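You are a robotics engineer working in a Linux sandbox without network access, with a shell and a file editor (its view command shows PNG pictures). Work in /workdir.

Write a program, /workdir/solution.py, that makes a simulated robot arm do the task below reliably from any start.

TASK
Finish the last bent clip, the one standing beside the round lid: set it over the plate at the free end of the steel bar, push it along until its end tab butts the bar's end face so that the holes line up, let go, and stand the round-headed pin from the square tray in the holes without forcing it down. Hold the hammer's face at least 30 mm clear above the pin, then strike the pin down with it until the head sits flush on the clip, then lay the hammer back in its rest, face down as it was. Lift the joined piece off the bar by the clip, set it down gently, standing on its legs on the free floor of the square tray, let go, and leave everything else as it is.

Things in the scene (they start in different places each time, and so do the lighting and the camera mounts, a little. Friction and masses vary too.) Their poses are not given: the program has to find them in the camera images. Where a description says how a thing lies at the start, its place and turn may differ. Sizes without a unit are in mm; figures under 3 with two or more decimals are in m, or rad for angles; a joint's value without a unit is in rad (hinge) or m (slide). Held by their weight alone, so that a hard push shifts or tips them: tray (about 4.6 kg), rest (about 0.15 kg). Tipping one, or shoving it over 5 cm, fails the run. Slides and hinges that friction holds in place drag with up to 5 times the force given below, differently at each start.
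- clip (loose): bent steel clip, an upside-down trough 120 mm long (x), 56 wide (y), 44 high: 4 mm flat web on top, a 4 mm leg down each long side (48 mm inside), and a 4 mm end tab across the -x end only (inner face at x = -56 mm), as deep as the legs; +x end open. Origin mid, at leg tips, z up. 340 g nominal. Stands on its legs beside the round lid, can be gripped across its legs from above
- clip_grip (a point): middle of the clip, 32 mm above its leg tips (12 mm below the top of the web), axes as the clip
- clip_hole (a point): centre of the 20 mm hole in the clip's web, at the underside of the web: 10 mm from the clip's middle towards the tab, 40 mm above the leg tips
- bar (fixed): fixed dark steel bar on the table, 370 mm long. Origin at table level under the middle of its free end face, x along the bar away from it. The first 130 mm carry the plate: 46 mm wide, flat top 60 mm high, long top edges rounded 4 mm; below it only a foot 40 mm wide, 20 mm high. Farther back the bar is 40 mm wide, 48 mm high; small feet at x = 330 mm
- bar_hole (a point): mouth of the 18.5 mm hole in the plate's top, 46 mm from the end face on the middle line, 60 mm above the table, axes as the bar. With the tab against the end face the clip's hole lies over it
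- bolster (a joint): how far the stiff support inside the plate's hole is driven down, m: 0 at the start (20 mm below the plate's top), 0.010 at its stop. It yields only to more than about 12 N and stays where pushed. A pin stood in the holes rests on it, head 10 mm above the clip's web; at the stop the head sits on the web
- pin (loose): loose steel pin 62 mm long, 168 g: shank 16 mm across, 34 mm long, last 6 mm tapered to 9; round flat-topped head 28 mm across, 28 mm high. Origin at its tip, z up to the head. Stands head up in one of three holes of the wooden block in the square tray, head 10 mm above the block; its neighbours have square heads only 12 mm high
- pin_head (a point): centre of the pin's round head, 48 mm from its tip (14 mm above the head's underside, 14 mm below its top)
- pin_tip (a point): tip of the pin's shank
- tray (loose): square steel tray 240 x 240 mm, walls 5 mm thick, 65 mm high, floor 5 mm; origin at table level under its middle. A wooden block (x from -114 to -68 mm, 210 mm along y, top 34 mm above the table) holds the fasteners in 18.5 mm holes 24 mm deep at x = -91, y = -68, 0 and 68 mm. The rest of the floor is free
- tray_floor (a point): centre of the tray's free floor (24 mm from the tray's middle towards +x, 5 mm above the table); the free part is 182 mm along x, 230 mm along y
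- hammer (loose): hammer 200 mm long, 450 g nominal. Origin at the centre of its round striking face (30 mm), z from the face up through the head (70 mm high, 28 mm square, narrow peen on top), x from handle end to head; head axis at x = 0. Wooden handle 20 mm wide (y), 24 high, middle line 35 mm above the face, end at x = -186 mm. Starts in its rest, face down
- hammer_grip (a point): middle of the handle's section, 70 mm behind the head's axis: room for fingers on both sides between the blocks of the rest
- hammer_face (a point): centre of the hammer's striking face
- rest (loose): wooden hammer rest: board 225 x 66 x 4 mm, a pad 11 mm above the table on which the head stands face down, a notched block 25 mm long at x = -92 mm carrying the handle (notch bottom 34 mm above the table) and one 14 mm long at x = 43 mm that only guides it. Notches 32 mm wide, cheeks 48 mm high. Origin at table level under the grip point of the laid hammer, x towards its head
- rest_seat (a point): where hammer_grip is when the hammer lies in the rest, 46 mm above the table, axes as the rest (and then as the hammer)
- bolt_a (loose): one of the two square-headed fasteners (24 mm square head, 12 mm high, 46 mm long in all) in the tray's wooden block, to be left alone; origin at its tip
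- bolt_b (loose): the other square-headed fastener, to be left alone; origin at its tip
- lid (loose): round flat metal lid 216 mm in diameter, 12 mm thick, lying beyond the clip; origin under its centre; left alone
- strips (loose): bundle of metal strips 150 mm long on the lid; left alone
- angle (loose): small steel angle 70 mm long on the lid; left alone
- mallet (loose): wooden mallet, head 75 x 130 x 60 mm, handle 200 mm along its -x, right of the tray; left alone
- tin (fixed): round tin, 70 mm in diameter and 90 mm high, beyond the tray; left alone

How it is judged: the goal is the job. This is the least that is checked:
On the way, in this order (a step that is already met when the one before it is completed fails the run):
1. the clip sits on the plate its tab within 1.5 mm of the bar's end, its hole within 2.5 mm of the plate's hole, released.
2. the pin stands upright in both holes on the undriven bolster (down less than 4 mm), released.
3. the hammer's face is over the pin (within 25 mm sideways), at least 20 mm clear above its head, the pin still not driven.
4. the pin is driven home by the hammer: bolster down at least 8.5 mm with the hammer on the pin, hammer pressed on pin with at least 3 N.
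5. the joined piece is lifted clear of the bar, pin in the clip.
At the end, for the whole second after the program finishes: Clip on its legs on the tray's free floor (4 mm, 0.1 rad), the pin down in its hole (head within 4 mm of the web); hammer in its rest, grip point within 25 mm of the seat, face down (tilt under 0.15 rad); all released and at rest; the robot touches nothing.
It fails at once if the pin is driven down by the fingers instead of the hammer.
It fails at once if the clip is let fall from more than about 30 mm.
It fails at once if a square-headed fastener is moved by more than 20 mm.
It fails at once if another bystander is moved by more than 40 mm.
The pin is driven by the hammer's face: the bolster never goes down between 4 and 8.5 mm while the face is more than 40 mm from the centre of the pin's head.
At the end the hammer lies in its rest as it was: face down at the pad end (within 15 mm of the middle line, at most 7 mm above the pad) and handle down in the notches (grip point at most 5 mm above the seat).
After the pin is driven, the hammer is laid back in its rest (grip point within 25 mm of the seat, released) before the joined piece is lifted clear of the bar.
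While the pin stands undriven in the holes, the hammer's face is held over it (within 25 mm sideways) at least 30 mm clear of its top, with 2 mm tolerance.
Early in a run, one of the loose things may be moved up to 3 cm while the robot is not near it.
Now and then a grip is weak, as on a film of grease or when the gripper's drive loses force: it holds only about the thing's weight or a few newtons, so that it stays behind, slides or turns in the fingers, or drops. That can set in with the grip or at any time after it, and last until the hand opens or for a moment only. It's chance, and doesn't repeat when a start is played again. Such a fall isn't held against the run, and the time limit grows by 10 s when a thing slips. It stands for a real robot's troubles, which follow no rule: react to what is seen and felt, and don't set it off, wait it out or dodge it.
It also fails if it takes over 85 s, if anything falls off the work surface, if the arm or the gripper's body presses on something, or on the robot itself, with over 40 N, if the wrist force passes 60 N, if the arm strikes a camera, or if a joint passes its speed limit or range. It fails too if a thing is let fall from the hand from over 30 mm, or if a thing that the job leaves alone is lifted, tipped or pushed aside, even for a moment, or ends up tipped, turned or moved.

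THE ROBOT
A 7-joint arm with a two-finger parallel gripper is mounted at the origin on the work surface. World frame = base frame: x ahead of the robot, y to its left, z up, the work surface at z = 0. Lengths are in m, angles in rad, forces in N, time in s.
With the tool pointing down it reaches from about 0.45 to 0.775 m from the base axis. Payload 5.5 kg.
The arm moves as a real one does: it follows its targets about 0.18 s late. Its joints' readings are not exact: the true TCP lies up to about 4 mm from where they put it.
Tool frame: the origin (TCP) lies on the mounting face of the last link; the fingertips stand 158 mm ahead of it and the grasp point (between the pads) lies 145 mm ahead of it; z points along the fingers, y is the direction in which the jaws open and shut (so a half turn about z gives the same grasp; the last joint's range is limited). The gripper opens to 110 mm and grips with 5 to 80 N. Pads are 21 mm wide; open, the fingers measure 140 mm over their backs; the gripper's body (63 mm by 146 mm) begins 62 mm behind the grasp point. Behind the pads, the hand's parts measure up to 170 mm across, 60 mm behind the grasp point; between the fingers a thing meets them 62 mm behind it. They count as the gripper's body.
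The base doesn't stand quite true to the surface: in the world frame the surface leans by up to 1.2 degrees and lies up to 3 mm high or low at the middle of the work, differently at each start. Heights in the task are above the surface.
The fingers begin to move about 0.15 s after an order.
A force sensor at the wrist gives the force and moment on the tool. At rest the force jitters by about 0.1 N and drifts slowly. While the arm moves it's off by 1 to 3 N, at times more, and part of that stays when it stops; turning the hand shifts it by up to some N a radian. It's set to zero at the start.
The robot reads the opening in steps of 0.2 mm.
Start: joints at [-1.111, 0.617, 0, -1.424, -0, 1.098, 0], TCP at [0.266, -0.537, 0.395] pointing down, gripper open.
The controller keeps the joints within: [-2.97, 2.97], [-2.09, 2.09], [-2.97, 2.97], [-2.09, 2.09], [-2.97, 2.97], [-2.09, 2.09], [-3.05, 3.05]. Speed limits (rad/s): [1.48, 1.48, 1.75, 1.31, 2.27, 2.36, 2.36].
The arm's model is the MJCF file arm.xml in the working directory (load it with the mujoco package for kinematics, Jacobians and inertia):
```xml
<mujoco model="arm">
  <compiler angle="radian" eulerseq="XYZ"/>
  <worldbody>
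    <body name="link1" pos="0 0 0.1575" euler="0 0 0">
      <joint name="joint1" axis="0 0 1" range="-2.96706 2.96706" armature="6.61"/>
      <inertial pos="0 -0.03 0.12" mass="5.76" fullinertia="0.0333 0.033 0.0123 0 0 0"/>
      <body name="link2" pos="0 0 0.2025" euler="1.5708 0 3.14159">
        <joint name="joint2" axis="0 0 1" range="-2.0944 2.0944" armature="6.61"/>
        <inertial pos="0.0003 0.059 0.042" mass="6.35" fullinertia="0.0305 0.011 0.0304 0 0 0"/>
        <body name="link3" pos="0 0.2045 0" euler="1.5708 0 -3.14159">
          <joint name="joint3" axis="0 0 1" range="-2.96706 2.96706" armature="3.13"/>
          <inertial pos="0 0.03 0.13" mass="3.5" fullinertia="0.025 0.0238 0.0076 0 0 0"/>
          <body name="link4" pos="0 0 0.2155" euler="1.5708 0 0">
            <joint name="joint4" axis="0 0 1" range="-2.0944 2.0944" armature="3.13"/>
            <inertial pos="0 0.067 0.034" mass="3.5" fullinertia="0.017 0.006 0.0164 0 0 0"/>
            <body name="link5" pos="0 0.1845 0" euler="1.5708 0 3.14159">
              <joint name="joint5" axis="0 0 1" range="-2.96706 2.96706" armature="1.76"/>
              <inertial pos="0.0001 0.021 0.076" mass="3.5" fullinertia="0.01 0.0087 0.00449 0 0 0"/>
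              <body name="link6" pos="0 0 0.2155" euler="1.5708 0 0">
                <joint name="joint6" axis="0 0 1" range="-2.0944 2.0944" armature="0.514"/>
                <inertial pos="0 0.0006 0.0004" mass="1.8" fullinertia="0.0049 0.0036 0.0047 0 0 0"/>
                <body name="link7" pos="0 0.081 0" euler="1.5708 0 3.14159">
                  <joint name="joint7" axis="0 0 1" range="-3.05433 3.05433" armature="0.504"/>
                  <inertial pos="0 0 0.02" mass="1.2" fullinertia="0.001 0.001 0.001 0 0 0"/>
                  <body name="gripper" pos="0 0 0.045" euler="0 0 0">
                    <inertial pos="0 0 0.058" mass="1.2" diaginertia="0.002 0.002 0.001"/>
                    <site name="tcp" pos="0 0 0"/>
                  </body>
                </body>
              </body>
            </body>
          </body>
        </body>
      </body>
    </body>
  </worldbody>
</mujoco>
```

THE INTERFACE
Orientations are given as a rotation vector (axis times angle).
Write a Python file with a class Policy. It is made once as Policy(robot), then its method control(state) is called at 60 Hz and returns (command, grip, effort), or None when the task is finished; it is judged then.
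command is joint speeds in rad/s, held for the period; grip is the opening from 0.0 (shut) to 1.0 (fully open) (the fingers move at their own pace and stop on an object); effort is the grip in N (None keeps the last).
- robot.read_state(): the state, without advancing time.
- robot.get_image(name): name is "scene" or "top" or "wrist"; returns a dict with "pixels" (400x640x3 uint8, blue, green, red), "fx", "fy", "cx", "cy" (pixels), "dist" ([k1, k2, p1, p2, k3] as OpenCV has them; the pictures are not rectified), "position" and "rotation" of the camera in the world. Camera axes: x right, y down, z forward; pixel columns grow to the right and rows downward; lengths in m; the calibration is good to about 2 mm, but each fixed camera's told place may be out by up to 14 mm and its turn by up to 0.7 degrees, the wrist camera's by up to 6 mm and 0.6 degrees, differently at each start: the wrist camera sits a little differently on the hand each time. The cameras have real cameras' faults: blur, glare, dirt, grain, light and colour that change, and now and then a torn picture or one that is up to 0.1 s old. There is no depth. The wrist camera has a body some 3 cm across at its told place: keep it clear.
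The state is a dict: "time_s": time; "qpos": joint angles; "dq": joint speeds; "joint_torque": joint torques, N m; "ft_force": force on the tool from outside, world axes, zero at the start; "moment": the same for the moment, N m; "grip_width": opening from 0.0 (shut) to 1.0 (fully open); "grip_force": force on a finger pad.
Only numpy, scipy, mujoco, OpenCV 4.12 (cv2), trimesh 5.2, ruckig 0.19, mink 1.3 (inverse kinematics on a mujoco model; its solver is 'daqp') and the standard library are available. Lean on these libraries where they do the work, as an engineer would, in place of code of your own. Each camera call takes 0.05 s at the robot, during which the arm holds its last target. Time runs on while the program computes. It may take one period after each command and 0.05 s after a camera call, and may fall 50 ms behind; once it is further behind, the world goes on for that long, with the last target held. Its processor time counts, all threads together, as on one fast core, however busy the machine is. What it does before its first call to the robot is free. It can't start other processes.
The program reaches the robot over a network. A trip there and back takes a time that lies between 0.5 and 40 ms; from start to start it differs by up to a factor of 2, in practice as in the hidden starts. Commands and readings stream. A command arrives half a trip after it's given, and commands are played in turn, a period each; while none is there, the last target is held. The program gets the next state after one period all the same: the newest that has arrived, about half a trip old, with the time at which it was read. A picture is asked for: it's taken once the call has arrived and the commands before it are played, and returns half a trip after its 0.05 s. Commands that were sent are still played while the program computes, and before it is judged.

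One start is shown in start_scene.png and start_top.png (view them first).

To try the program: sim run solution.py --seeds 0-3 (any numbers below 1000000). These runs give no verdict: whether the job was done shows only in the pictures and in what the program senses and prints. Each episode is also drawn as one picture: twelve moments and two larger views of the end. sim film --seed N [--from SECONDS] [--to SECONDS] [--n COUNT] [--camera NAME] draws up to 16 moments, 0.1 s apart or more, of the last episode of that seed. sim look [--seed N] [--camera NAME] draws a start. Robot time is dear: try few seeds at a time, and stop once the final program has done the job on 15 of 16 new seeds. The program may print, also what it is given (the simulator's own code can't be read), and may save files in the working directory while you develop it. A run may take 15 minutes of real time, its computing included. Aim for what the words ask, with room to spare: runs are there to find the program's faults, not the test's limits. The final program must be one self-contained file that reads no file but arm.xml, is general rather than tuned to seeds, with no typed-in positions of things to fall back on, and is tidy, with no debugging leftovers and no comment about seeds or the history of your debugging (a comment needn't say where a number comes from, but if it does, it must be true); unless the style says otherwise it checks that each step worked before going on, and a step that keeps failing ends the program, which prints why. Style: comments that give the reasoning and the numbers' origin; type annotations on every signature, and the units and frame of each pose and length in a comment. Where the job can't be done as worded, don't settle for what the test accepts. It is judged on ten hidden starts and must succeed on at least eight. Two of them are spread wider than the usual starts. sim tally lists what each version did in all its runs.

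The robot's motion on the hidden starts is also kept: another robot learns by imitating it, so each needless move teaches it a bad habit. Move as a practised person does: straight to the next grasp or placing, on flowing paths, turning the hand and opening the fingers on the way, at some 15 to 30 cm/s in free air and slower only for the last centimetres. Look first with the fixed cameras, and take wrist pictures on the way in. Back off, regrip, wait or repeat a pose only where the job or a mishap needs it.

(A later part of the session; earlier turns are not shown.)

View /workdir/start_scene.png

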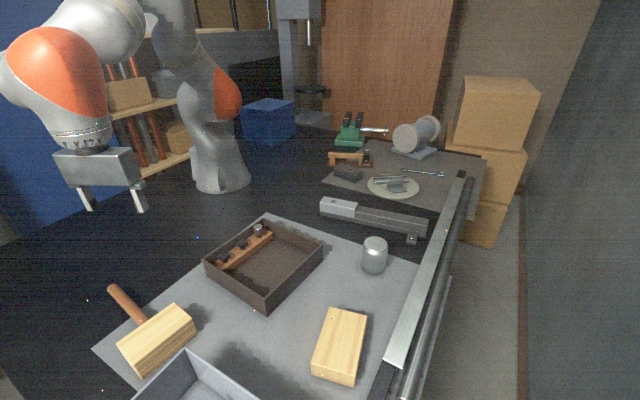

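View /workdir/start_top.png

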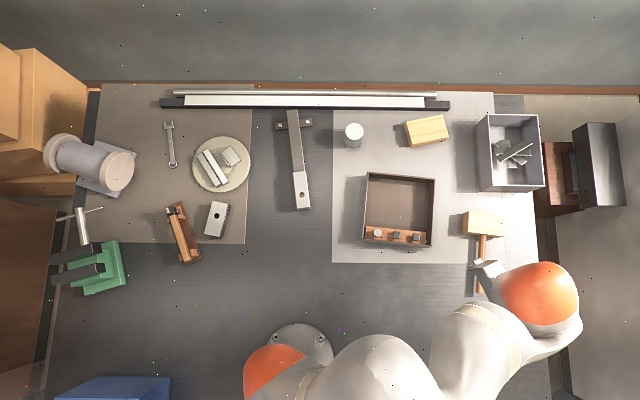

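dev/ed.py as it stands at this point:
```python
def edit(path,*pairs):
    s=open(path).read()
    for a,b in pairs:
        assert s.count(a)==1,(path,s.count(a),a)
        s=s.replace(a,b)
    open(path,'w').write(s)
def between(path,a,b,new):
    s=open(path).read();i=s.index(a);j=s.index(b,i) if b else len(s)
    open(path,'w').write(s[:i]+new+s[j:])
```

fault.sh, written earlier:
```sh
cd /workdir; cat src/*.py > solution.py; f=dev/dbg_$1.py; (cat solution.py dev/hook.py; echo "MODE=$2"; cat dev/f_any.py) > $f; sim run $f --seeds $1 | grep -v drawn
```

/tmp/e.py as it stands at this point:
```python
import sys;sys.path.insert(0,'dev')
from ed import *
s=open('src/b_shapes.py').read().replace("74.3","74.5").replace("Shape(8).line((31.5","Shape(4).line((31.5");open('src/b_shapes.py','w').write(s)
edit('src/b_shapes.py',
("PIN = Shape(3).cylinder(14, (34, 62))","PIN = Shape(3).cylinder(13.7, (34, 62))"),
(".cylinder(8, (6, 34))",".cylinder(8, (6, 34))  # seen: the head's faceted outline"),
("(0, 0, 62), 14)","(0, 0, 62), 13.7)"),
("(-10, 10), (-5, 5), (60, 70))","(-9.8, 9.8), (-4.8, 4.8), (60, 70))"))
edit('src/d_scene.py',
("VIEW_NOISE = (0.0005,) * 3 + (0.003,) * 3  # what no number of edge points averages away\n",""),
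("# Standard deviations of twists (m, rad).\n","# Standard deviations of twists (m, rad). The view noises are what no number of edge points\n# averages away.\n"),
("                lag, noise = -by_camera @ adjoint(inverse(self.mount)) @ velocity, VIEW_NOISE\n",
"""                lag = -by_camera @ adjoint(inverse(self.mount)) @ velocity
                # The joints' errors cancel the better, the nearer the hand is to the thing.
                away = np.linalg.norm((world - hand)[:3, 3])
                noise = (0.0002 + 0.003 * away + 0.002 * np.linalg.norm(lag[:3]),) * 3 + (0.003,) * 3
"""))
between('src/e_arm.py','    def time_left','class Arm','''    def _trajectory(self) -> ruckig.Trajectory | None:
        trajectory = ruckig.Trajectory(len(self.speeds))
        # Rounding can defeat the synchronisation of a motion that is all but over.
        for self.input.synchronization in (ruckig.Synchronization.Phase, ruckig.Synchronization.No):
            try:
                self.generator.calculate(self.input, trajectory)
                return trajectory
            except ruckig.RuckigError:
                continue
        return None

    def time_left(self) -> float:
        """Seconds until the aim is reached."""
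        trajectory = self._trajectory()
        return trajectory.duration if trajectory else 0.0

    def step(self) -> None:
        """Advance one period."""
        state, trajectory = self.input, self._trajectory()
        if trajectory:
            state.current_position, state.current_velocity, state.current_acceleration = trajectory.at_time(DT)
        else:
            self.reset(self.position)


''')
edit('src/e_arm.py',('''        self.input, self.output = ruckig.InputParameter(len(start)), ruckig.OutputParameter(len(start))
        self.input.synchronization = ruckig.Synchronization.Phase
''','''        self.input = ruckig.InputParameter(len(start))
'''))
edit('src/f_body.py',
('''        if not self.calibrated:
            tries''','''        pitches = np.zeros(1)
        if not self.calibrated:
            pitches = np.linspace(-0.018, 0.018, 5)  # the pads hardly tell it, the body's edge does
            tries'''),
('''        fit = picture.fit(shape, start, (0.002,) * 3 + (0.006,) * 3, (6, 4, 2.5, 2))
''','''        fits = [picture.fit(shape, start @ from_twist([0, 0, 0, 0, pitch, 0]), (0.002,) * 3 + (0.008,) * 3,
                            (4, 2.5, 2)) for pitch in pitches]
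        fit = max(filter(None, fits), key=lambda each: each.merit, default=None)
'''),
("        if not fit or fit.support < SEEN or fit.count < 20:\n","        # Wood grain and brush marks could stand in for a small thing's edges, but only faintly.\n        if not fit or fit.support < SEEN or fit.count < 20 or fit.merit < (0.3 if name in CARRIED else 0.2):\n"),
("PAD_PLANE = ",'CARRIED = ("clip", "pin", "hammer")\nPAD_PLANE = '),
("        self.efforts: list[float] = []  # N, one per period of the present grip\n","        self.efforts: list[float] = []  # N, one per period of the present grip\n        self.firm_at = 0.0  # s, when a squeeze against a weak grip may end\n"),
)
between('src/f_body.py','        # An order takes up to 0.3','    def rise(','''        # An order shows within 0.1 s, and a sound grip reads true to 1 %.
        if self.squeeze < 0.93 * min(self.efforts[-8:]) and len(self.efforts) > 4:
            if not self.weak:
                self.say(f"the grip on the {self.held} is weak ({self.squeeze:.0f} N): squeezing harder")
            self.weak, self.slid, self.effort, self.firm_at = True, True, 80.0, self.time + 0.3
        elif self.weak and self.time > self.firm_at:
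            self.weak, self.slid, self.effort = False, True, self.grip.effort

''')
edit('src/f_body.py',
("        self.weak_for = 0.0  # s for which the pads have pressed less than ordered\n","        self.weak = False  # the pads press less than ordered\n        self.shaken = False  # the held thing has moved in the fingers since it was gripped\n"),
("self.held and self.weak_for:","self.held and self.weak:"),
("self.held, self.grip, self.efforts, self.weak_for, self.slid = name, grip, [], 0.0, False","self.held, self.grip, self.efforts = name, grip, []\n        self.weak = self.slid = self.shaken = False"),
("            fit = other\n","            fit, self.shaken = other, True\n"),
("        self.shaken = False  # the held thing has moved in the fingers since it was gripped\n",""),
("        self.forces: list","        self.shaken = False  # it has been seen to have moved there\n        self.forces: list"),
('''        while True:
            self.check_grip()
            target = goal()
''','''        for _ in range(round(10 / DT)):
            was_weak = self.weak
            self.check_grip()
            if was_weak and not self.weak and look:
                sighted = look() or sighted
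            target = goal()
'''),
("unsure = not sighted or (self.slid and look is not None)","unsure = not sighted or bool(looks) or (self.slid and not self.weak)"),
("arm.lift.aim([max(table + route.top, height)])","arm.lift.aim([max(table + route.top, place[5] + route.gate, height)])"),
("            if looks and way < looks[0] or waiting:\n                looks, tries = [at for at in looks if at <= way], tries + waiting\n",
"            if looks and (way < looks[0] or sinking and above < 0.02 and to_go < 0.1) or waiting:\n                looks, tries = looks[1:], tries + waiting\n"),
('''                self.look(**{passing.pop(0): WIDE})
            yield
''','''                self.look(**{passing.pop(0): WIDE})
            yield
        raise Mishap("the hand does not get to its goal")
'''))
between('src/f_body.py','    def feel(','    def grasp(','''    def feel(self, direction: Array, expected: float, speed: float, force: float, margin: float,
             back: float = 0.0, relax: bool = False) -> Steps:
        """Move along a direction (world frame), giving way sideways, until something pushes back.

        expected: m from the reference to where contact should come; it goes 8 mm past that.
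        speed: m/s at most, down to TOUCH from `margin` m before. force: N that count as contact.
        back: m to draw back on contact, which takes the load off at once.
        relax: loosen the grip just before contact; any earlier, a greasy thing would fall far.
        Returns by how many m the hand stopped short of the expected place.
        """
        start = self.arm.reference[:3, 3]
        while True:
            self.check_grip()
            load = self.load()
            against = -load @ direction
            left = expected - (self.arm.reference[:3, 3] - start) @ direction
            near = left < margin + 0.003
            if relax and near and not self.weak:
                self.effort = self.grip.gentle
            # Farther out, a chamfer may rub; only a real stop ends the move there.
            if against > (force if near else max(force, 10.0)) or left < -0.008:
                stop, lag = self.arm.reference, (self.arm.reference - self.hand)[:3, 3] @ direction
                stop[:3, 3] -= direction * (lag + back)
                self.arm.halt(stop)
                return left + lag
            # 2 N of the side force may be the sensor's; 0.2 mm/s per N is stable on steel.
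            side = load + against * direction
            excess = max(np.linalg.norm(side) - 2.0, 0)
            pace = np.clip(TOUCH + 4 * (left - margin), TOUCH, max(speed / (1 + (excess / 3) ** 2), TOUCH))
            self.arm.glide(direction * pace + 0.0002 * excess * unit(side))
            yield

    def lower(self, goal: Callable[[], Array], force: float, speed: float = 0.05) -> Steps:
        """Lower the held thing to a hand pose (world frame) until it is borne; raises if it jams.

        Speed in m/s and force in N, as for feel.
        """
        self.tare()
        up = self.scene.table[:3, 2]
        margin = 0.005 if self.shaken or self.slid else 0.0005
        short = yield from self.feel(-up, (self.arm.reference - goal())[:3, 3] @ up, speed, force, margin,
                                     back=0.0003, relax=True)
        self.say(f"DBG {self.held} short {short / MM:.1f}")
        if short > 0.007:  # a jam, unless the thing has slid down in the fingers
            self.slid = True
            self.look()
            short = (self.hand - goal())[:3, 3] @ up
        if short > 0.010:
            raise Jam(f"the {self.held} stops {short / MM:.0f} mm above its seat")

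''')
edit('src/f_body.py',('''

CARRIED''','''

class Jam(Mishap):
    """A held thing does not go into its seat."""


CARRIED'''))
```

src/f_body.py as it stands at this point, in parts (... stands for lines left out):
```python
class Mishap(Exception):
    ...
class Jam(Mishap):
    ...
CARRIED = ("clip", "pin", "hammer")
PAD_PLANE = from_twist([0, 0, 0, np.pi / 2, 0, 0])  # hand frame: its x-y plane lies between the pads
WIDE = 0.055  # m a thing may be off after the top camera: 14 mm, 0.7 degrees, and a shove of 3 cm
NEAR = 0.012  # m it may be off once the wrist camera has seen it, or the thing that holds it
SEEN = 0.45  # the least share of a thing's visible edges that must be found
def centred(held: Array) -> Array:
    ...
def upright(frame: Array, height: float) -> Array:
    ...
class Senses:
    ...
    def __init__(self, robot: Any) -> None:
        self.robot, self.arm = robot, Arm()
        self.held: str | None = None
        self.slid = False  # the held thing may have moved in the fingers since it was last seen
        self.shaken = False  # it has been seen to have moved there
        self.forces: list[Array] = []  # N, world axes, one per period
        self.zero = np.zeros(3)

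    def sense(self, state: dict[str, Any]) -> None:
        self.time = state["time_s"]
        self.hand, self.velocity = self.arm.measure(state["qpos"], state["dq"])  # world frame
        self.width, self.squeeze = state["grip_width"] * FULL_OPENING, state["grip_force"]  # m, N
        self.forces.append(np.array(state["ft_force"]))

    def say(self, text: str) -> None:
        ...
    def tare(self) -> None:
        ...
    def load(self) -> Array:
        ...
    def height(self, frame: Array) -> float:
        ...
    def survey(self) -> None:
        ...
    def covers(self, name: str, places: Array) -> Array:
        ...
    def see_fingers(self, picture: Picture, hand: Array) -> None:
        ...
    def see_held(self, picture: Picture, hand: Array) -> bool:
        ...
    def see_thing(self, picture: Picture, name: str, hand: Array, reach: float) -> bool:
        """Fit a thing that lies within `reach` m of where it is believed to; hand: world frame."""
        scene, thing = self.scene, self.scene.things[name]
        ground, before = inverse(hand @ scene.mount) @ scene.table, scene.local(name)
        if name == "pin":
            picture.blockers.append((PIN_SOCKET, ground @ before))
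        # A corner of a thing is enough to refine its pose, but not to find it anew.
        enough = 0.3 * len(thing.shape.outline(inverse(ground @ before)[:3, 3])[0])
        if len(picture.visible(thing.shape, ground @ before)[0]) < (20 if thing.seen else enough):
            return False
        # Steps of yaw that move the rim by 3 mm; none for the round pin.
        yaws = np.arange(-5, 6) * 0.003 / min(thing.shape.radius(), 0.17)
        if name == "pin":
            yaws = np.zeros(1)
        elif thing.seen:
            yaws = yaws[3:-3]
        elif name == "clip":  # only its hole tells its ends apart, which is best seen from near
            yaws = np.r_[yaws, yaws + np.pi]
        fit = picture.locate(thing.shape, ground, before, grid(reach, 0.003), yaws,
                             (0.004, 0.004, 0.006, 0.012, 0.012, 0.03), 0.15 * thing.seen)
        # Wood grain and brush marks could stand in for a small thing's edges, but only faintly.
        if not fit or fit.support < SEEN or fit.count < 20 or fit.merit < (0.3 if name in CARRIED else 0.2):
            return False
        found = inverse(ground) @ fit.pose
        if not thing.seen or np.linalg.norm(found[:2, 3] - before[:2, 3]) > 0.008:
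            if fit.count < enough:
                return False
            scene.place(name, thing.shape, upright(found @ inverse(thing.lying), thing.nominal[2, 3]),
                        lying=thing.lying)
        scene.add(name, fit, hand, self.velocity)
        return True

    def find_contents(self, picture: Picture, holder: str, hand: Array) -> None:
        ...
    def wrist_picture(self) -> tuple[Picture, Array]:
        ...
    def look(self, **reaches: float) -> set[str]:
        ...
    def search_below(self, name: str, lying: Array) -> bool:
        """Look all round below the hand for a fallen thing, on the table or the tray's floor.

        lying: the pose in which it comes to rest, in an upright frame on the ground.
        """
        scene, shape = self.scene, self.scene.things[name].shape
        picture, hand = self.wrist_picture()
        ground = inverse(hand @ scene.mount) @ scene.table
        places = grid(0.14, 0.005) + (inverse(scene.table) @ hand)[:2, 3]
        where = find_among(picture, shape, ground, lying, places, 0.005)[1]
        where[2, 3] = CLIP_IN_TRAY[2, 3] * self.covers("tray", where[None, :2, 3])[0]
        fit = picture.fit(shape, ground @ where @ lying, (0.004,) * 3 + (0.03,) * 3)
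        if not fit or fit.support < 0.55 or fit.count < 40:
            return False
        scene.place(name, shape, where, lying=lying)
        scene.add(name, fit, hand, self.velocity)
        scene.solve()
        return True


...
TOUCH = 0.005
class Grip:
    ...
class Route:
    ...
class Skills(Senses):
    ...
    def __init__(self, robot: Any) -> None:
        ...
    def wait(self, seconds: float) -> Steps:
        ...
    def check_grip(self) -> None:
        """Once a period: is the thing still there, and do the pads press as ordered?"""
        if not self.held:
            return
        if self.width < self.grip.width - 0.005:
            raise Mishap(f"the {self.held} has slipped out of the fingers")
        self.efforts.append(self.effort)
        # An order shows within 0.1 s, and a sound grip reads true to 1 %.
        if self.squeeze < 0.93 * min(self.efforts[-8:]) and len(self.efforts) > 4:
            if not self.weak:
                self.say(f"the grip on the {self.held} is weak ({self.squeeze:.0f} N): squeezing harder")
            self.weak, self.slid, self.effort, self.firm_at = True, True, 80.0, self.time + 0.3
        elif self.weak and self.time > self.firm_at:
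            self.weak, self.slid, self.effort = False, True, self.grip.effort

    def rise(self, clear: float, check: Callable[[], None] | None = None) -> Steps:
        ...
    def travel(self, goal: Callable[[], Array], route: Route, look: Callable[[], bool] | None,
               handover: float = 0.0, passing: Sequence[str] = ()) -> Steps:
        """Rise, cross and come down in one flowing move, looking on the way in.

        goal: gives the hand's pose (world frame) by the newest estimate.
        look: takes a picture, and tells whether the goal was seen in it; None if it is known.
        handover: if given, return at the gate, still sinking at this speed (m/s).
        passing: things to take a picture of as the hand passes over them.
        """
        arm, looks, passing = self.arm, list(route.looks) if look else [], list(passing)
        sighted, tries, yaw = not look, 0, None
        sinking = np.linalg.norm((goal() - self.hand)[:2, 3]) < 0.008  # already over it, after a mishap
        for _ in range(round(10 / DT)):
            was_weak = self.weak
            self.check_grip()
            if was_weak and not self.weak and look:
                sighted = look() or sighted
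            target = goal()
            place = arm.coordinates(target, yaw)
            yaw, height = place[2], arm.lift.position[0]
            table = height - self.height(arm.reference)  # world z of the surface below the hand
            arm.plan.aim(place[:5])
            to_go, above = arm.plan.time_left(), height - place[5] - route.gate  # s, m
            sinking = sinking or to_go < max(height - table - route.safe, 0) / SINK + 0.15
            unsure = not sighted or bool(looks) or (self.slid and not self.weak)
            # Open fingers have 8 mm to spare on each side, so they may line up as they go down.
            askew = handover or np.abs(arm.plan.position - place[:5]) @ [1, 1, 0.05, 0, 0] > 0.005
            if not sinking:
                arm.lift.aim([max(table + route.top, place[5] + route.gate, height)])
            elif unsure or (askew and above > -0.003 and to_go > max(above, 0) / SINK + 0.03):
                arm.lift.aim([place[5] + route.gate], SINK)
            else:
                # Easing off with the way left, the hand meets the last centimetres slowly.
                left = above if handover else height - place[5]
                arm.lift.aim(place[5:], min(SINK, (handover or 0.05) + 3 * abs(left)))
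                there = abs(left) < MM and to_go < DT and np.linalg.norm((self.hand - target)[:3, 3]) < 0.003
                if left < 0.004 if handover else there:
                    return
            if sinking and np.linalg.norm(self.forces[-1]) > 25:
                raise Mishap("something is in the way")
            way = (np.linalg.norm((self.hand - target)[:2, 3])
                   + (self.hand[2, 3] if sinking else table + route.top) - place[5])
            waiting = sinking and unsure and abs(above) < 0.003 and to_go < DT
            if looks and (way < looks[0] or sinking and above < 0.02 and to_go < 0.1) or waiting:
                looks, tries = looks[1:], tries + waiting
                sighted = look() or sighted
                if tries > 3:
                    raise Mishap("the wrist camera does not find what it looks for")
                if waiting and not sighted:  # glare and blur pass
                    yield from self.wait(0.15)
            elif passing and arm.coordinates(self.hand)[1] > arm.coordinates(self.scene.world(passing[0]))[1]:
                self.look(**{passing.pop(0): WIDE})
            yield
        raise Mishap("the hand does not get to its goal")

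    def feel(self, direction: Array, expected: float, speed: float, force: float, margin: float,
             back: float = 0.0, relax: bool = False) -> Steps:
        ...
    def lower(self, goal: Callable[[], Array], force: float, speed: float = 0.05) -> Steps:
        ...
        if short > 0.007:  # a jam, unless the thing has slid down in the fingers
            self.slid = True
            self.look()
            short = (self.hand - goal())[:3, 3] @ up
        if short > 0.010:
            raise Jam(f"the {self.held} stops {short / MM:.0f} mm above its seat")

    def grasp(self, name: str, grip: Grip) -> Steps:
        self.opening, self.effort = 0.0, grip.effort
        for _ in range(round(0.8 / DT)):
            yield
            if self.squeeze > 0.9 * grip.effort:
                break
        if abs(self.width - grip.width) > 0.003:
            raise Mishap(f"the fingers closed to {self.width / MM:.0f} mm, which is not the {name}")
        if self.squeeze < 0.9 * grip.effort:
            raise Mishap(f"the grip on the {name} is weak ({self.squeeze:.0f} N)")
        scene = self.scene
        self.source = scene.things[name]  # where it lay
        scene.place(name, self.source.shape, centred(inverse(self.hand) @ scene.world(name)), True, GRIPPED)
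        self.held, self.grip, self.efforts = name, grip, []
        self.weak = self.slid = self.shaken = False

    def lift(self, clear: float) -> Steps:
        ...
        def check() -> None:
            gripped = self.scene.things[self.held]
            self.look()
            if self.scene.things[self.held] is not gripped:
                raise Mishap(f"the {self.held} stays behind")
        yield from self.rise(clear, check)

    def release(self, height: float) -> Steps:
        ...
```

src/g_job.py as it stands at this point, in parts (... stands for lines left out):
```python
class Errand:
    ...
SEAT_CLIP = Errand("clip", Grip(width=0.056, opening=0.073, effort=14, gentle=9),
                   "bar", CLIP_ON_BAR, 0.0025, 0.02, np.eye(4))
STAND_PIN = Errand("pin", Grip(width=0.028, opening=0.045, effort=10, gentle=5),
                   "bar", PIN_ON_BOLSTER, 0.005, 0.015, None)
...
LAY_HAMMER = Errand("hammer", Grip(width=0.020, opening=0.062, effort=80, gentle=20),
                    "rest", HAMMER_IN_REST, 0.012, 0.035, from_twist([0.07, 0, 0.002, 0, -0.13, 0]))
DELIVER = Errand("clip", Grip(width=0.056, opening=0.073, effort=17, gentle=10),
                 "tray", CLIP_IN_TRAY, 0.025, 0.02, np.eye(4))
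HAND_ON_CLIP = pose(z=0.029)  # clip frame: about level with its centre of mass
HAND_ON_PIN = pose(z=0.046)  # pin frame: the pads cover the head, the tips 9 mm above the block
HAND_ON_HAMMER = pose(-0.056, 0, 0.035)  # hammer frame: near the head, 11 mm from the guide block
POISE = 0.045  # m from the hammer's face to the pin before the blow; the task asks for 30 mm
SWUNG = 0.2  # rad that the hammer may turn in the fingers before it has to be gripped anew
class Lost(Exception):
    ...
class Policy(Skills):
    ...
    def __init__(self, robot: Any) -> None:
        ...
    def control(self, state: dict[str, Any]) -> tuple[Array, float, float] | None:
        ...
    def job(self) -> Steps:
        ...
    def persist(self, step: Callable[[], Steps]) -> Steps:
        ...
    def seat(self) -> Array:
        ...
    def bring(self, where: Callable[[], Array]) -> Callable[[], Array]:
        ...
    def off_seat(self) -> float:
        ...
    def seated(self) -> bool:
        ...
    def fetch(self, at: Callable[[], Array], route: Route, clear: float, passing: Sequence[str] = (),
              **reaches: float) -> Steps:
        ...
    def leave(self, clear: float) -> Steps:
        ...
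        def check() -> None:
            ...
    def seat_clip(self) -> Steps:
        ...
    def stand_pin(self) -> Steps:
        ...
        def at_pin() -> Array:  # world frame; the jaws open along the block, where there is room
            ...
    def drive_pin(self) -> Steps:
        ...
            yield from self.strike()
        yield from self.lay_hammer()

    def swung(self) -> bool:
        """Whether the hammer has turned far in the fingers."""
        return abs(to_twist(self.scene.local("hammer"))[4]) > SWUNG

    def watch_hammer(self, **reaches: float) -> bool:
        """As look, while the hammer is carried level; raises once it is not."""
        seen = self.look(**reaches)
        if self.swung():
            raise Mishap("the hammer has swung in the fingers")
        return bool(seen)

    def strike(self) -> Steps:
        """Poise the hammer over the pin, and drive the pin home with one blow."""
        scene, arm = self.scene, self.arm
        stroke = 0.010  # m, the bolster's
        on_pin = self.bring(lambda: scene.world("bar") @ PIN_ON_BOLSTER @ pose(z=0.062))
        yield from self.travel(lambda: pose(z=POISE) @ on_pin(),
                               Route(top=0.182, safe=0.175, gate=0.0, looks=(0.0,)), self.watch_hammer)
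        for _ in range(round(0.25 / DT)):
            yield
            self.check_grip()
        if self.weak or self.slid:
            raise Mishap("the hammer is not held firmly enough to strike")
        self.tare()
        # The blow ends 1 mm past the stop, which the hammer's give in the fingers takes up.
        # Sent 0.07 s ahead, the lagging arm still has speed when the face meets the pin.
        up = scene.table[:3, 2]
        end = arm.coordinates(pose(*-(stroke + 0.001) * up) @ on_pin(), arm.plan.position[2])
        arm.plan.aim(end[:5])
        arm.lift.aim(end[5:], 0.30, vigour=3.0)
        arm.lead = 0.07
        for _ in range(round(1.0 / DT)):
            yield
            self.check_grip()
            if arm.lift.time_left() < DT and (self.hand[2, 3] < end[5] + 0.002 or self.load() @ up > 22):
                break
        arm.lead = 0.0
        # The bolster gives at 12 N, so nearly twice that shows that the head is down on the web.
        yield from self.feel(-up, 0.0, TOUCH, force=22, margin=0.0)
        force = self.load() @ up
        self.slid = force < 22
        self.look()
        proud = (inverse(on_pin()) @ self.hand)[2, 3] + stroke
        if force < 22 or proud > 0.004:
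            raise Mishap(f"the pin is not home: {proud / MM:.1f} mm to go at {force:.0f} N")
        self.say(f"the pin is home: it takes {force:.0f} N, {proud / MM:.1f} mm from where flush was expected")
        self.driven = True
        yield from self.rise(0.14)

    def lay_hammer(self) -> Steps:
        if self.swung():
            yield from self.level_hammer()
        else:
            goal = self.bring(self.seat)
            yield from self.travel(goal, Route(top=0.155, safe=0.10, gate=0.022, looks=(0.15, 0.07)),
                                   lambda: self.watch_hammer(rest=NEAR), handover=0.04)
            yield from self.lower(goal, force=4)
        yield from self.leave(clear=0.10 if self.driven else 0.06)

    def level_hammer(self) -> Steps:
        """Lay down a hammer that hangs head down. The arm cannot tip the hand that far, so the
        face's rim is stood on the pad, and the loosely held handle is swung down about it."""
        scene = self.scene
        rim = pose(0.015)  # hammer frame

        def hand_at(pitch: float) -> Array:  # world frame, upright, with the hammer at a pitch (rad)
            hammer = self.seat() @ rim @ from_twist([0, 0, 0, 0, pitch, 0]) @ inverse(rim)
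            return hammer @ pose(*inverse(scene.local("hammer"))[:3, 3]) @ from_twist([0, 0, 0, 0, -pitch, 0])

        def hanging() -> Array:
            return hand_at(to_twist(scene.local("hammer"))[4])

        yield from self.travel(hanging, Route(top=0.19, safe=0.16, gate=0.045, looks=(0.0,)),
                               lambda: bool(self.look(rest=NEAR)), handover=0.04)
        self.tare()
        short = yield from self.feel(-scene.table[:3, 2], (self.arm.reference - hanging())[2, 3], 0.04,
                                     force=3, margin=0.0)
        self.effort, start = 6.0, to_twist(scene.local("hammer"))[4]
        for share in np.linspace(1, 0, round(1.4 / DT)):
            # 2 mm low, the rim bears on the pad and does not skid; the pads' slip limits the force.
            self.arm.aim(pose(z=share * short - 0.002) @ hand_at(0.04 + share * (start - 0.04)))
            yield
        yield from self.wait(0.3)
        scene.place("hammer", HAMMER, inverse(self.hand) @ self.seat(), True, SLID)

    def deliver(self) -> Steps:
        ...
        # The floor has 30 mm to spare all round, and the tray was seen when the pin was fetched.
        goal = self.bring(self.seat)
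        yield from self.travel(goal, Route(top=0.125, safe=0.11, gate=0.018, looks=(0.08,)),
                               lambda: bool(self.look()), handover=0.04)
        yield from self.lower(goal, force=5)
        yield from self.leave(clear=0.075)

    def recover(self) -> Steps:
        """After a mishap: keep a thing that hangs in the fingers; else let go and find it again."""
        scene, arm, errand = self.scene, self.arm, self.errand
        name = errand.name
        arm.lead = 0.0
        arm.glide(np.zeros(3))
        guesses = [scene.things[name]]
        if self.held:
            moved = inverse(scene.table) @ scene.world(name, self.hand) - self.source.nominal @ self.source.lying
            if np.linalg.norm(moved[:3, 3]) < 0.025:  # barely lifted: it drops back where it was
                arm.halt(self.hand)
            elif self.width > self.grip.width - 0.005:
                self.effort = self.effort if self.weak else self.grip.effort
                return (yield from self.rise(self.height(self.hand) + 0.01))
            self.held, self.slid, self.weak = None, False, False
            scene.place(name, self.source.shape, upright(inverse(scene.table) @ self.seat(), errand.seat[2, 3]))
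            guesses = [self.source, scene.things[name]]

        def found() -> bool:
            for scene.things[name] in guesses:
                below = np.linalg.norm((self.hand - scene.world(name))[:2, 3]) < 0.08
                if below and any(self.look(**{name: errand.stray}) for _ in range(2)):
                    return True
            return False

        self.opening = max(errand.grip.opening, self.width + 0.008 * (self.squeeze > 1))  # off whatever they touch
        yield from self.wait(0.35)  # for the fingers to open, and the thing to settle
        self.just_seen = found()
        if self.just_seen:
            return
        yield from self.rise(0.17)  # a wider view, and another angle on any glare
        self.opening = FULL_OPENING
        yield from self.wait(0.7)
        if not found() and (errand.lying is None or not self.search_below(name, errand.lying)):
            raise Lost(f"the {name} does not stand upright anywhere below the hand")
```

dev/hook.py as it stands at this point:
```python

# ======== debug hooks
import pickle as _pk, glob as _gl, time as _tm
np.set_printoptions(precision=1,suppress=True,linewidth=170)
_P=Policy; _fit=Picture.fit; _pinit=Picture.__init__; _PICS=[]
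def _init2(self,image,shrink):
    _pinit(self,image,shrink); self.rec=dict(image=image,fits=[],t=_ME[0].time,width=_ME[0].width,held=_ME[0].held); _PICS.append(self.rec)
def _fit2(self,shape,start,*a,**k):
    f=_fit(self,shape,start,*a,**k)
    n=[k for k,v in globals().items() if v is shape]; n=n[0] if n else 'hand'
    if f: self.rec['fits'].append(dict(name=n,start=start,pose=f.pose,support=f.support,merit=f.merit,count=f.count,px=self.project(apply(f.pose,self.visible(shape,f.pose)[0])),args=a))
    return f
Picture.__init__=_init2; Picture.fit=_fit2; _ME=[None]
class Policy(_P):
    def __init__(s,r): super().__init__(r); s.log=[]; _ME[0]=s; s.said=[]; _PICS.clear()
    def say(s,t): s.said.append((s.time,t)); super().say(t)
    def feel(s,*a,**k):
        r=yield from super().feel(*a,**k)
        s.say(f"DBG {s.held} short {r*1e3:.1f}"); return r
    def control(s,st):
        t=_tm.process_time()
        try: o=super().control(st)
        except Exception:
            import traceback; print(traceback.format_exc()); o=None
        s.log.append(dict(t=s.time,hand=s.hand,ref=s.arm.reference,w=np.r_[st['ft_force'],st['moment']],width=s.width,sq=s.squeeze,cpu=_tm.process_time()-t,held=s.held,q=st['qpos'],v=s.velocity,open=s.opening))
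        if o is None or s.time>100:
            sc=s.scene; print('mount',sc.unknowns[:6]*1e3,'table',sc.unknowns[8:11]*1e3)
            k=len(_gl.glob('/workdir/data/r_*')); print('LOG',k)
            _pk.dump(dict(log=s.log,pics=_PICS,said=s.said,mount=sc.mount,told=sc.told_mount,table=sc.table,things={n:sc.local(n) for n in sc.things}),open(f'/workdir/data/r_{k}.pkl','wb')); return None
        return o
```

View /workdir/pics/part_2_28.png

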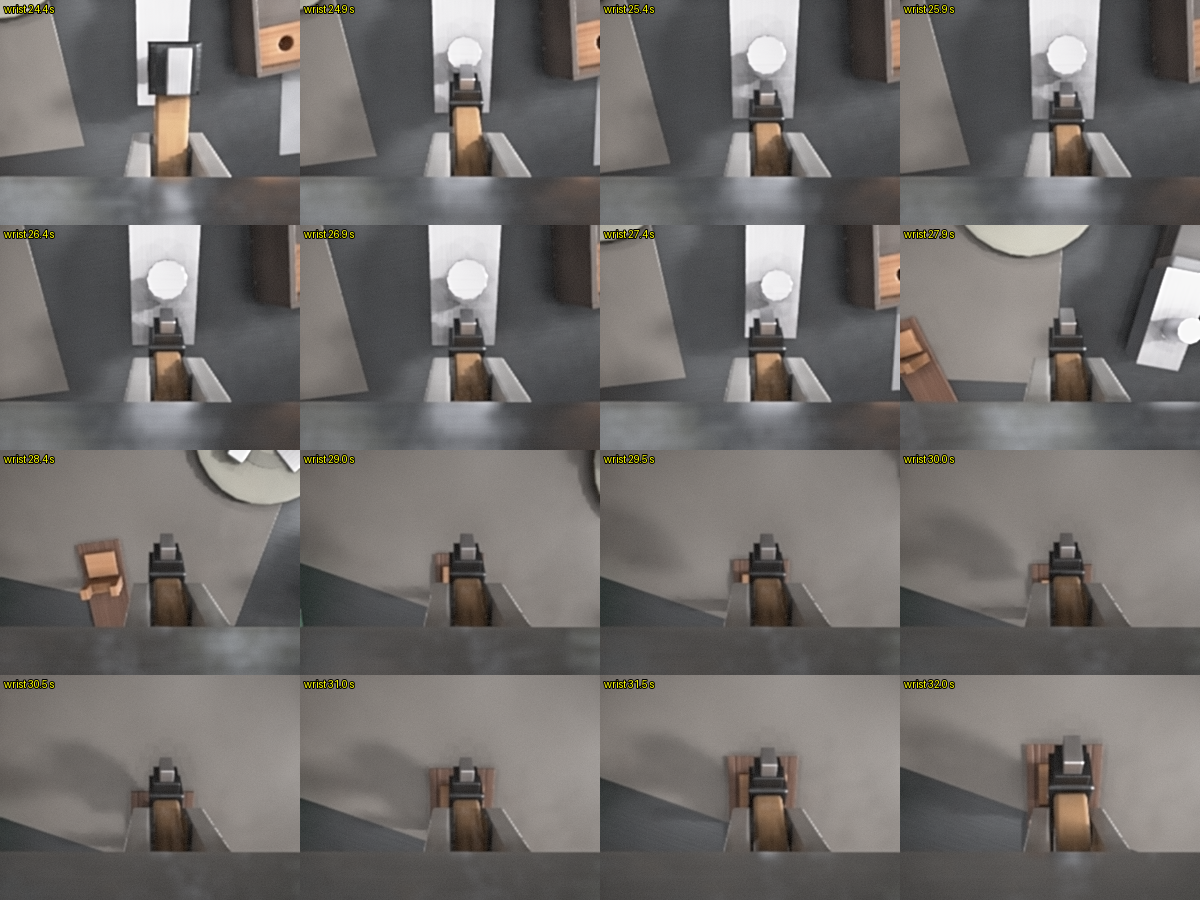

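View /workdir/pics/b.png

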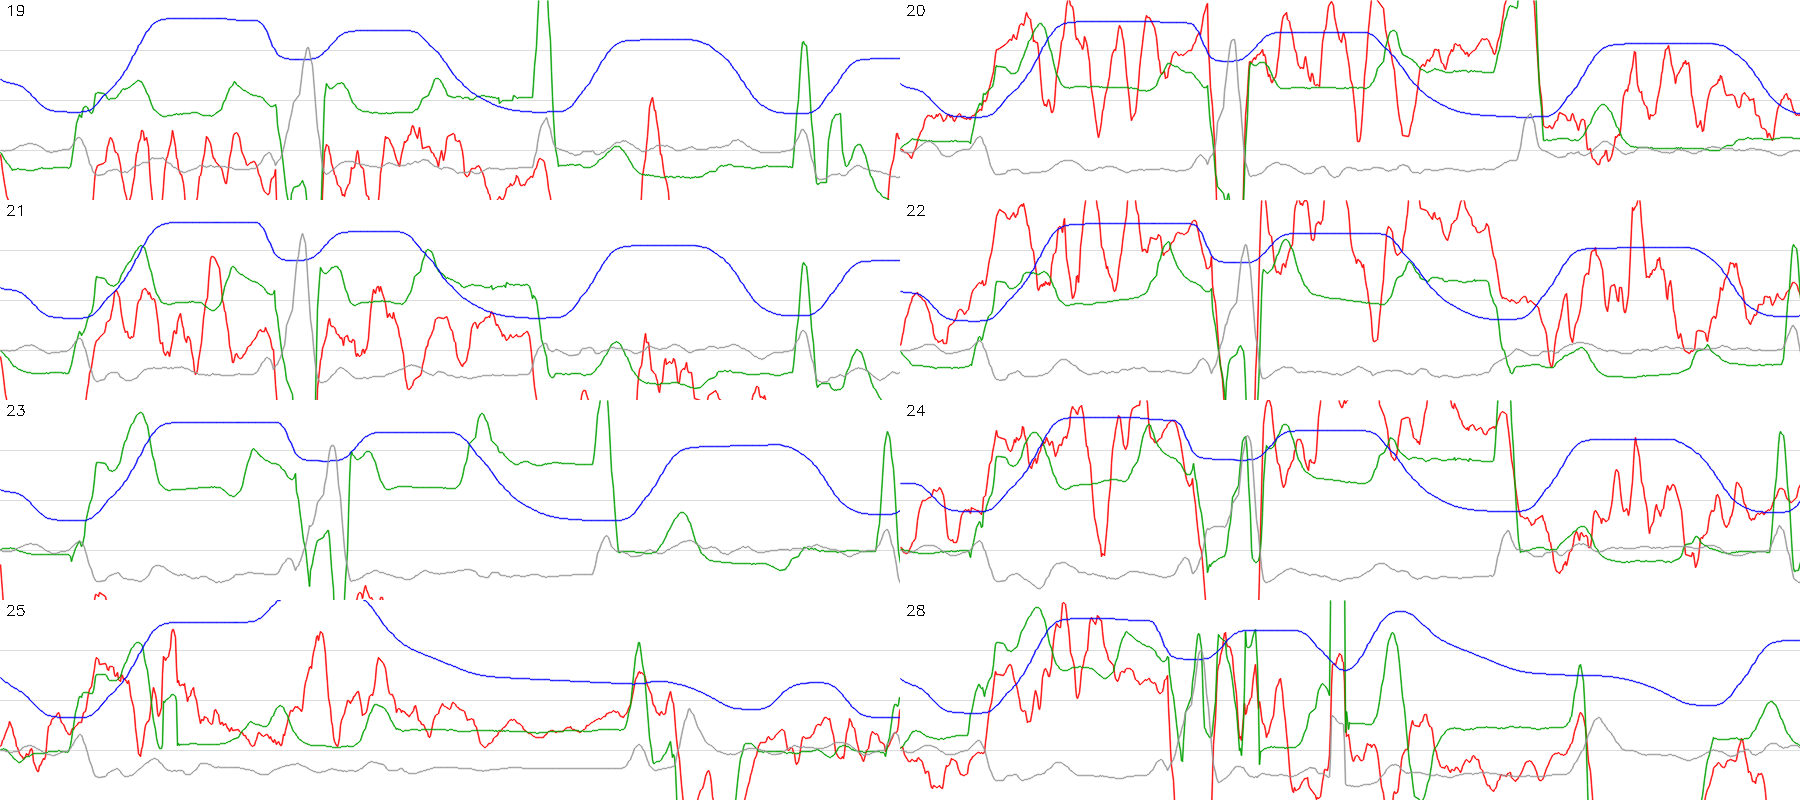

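```bash
cd /workdir && python - <<'E'
import sys; sys.path.insert(0,'dev')
from ed import *
edit('src/f_body.py',
("""        self.zero = np.zeros(3)
""","""        self.moments: list[float] = []  # N m about the jaws' axis, one per period
        self.zero = np.zeros(3)  # N, world axes: the force at the last tare
"""),
("""        self.forces.append(np.array(state["ft_force"]))
""","""        self.forces.append(np.array(state["ft_force"]))
        self.moments.append(float(self.hand[:3, 1] @ state["moment"]))
"""),
("""        # Wood grain and brush marks could stand in for a small thing's edges, but only faintly.
        if not fit or fit.support < SEEN or fit.count < 20 or fit.merit < (0.3 if name in CARRIED else 0.2):
            return False
""","""        # Wood grain and brush marks could stand in for a small thing's edges, but only faintly;
        # and the bar's bare plate can stand in for half of the clip's.
        if (not fit or fit.count < 20 or fit.merit < (0.3 if name in CARRIED else 0.2)
                or fit.support < (0.62 if thing.shape is CLIP else SEEN)):
            return False
"""),
("""        self.efforts.append(self.effort)
""","""        if self.squeeze > 2:
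            self.last_held = self.scene.world(self.held, self.hand)  # world frame
        self.efforts.append(self.effort)
"""),
("""               handover: float = 0.0, passing: Sequence[str] = ()) -> Steps:""",
"""               handover: float = 0.0, passing: Sequence[str] = (),
               alarm: Callable[[], bool] | None = None) -> Steps:"""),
("""        passing: things to take a picture of as the hand passes over them.
""","""        passing: things to take a picture of as the hand passes over them.
        alarm: tells when the held thing feels wrong, which calls for a look at once.
"""),
("""            if was_weak and not self.weak and look:
                sighted = look() or sighted
""","""            if alarm and alarm():
                self.slid, was_weak, alarm = True, True, None
            if was_weak and not self.weak and look:
                sighted = look() or sighted
"""),
("""    def grasp(self, name: str, grip: Grip) -> Steps:
        self.opening, self.effort = 0.0, grip.effort
""","""    def grasp(self, name: str, grip: Grip) -> Steps:
        \"\"\"Close the fingers where they are, and check width and squeeze.\"\"\"
        self.opening, self.effort = 0.0, grip.effort
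        self.bare_moment = float(np.mean(self.moments[-6:]))  # N m, of the empty hand
"""),
("""        self.source = scene.things[name]  # where it lay
""","""        self.source, self.last_held = scene.things[name], scene.world(name)  # where it lay
        self.gripped_at = self.hand  # world frame
"""),
("self.weak = self.slid = self.shaken = False\n","self.weak = self.slid = self.shaken = self.lifted = False\n"),
("""                raise Mishap(f"the {self.held} stays behind")
""","""                raise Mishap(f"the {self.held} stays behind")
            self.lifted = True

"""))
edit('src/g_job.py',
('''    def watch_hammer(''','''    def sagging(self) -> bool:
        """Whether the wrist misses the level hammer's moment, measured at 0.1 N m or more."""
        return all(abs(moment - self.bare_moment) < 0.055 for moment in self.moments[-9:])

    def watch_hammer('''),
("looks=(0.0,)), self.watch_hammer)","looks=(0.0,)), self.watch_hammer,\n                               alarm=self.sagging)"),
("        if self.weak or self.slid:\n","        if self.weak or self.slid or self.sagging():\n            self.slid = True\n            self.look()\n"),
("lambda: self.watch_hammer(rest=NEAR), handover=0.04)","lambda: self.watch_hammer(rest=NEAR), handover=0.04, alarm=self.sagging)"),
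("force=3, margin=0.0)\n        self.effort, start","force=5.5, margin=0.0)\n        self.effort, start"),
("""        for share in np.linspace(1, 0, round(1.4 / DT)):
""","""        for share in np.maximum(np.linspace(1, -0.2, round(1.7 / DT)), 0):
"""),
("""            yield
        yield from self.wait(0.3)
        scene.place("hammer\"""","""            yield
            if np.linalg.norm(self.load()) > 22:
                self.arm.halt(self.hand)
                self.slid = True
                raise Mishap("the hammer catches on its rest")
        scene.place("hammer\""""))
between('src/g_job.py','    def recover(self)',None,'''    def recover(self) -> Steps:
        """After a mishap: keep a thing that hangs in the fingers; else let go and find it again."""
        scene, arm, errand = self.scene, self.arm, self.errand
        name = errand.name
        arm.lead = 0.0
        arm.glide(np.zeros(3))
        guesses, lost_at = [scene.things[name]], None
        if self.held:
            gripped = self.width > self.grip.width - 0.005
            if gripped and self.lifted:
                self.effort = self.effort if self.weak else self.grip.effort
                return (yield from self.rise(self.height(self.hand) + 0.01))
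            if not self.lifted:  # it drops back the few mm to where it was
                arm.halt(self.hand)
                if gripped and name == "hammer":  # but its handle may have come up far
                    self.effort = 5.0
                    yield from self.lower(lambda: self.gripped_at, force=4)
            self.held, self.slid, self.weak, lost_at = None, False, False, self.last_held
            scene.place(name, self.source.shape, upright(inverse(scene.table) @ self.seat(), errand.seat[2, 3]))
            guesses = [thing for thing in (self.source, scene.things[name])
                       if np.linalg.norm((scene.table @ thing.nominal @ thing.lying - lost_at)[:2, 3]) < 0.04]
        # The fingers also open off whatever they may have struck.
        self.opening = max(errand.grip.opening, self.width + 0.008 * (self.squeeze > 1))
        yield from self.wait(0.35)
        yield from self.find_again(guesses, scene.world(name) if lost_at is None else lost_at)

    def find_again(self, guesses: Sequence[Thing], lost_at: Array) -> Steps:
        """Look for the errand's thing in its likely places, then all round a pose (world frame)."""
        scene, errand = self.scene, self.errand
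        name = errand.name

        def found() -> bool:
            for scene.things[name] in guesses:
                if any(self.look(**{name: errand.stray}) for _ in range(2)):
                    return True
            return False

        self.just_seen = found()
        if self.just_seen:
            return
        # From higher up the view is wider, and any glare lies elsewhere.
        yield from self.rise(0.13)
        self.opening = FULL_OPENING
        above = scene.table @ pose(*(inverse(scene.table) @ lost_at)[:2, 3], 0.20, yaw_of(self.hand)) @ pose(-0.04)
        yield from self.travel(lambda: above, Route(top=0.20, safe=0.19, gate=0.0, looks=()), None)
        if not found() and (errand.lying is None or not any(self.search_below(name, errand.lying) for _ in range(2))):
            raise Lost(f"the {name} does not stand upright anywhere near where it was last")
''')
edit('src/f_body.py',("""        where = find_among(picture, shape, ground, lying, places, 0.005)[1]
""","""        where = find_among(picture, shape, ground, lying, places[~self.covers("bar", places)], 0.005)[1]
"""))
E
python - <<'E'
import pickle,sys
sys.path.insert(0,'/workdir/dev')
for k in range(5,29):
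    d=pickle.load(open(f'/workdir/data/r_{k}.pkl','rb'))
    print(k,[round(f['support'],2) for p in d['pics'] if not p['held'] or p['held']=='pin' for f in p['fits'] if f['name']=='CLIP'],end='; ')
E
bash dev/fault.sh 28 "('grease','hammer','s.arm.lead>0',99)"; bash dev/fault.sh 29 "('open','clip','s.height(s.hand)>.125',0.3)"; bash dev/fault.sh 30 "('grease','hammer','True',99)"; sim tally | tail -4
```

```text
5 [1.0, 1.0]; 6 [0.86, 0.93, 0.83, 0.69, 0.95]; 7 [0.97, 1.0, 1.0, 0.65, 0.84]; 8 [1.0, 0.98, 0.92, 0.53, 0.87]; 9 [0.98, 0.99, 0.99, 0.67, 0.94]; 10 [1.0, 0.98, 1.0, 0.69, 0.93]; 11 [0.96, 1.0, 1.0, 0.71, 1.0]; 12 [1.0, 1.0, 1.0, 0.72, 0.99]; 13 [0.97, 0.94, 1.0, 0.74, 0.97]; 14 [1.0, 1.0, 1.0, 0.69, 1.0]; 15 [0.94, 1.0, 0.99, 0.7, 1.0]; 16 [1.0, 1.0, 1.0, 0.71, 1.0]; 17 [0.98, 1.0, 0.97, 0.69, 0.95]; 18 [0.96, 1.0, 0.97, 0.7, 0.96]; 19 [0.97, 1.0, 1.0, 0.74, 0.96]; 20 [0.97, 0.97, 0.98, 0.73, 0.97]; 21 [0.92, 1.0, 0.97, 0.83, 0.96]; 22 [1.0, 0.98, 1.0, 0.77, 0.99]; 23 [0.95, 1.0, 0.97, 0.52, 0.9]; 24 [0.8, 0.9, 0.83, 0.65, 0.76]; 25 [0.98, 1.0, 0.9, 0.74, 0.98]; 26 [0.98, 1.0, 1.0, 0.72, 0.99]; 27 [1.0, 1.0, 0.93, 0.71, 0.97]; 28 [1.0, 1.0, 1.0, 0.72, 0.95]; seed 28: ran (52.53 s, 0.72 s of it while the program computed)
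  peaks (forces smoothed over 0.04 s; joint_speed as a share of its limit): {'wrist_N': 39.18, 'joint_speed': 0.54}
  printed:
     10.7 s  DBG clip short 0.2
     11.7 s  DBG clip short -0.1
     12.3 s  the clip is in its seat on the bar, 0.2 mm off
     17.9 s  DBG pin short -0.3
     18.5 s  the pin is in its seat on the bar, 0.4 mm off
     24.7 s  FAULT on
     26.9 s  DBG hammer short -7.0
     26.9 s  the hammer has moved in the fingers: 85 mm, 1.17 rad
     26.9 s  the pin is not home: 12.1 mm to go at 15 N
     31.5 s  DBG hammer short -3.2
     32.9 s  the hammer catches on its rest
     34.2 s  the hammer has moved in the fingers: 14 mm, -0.18 rad
     37.8 s  DBG hammer short -7.3
     38.9 s  the hammer catches on its rest
     43.6 s  DBG hammer short -7.4
     44.8 s  the hammer catches on its rest
     46.2 s  the hammer has moved in the fingers: 5 mm, 0.10 rad
     49.6 s  DBG hammer short -7.3
     50.8 s  the hammer catches on its rest
     50.8 s  giving up: the step with the hammer keeps failing
    mount [  3.7   0.6  -1.6 -13.3  -0.1   0.2] table [ 1.5  1.7 -1. ]
    LOG 30
1 run
seed 29: ran (44.11 s, 0.87 s of it while the program computed)
  peaks (forces smoothed over 0.04 s; joint_speed as a share of its limit): {'wrist_N': 29.5, 'joint_speed': 0.56}
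  printed:
      6.9 s  FAULT on
      7.1 s  the grip on the clip is weak (0 N): squeezing harder
      7.5 s  the clip has slipped out of the fingers
     15.5 s  DBG clip short 1.3
     16.4 s  DBG clip short 0.4
     17.0 s  the clip is in its seat on the bar, 0.6 mm off
     24.2 s  DBG pin short -3.0
     24.8 s  the pin is in its seat on the bar, 1.0 mm off
     31.2 s  DBG hammer short 2.0
     31.2 s  the pin is home: it takes 27 N, 1.0 mm from where flush was expected
     34.7 s  DBG hammer short 0.1
     35.3 s  the hammer is in its seat on the rest, 0.2 mm off
     41.7 s  DBG clip short 4.9
     42.3 s  the clip is in its seat on the tray, 0.2 mm off
     42.3 s  done
    mount [ 0.7 -4.   0.8  3.7  1.1  8.4] table [ -1.3 -13.2  -5.9]
    LOG 31
1 run
seed 30: stopped at 24.62 s: the force at the wrist passed 60 N (24.62 s, 0.72 s of it while the program computed)
  peaks (forces smoothed over 0.04 s; joint_speed as a share of its limit): {'wrist_N': 61.43, 'joint_speed': 0.69}
  printed:
     10.7 s  DBG clip short -0.0
     11.8 s  DBG clip short -0.6
     12.4 s  the clip is in its seat on the bar, 0.4 mm off
     19.5 s  DBG pin short -0.3
     20.1 s  the pin is in its seat on the bar, 1.0 mm off
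     23.4 s  FAULT on
     23.8 s  the hammer has moved in the fingers: 16 mm, 0.23 rad
     23.8 s  the hammer stays behind
     23.9 s  DBG hammer short 30.2
     23.9 s  the hammer has moved in the fingers: 15 mm, 0.16 rad
     23.9 s  the hammer stops 30 mm above its seat
     24.6 s  DBG hammer short 14.3
1 run
version 14, dev/dbg_28.py: 1 runs, on seeds 28; peak wrist force 39 N, highest fall 0 mm, largest shift of a thing to be left alone 0 mm
version 15, dev/dbg_29.py: 1 runs, on seeds 29; peak wrist force 30 N, highest fall 60 mm, largest shift of a thing to be left alone 0 mm
version 16, dev/dbg_30.py: 1 runs, on seeds 30; peak wrist force 61 N, highest fall 0 mm, largest shift of a thing to be left alone 0 mm
The program as it stands hasn't run.
```

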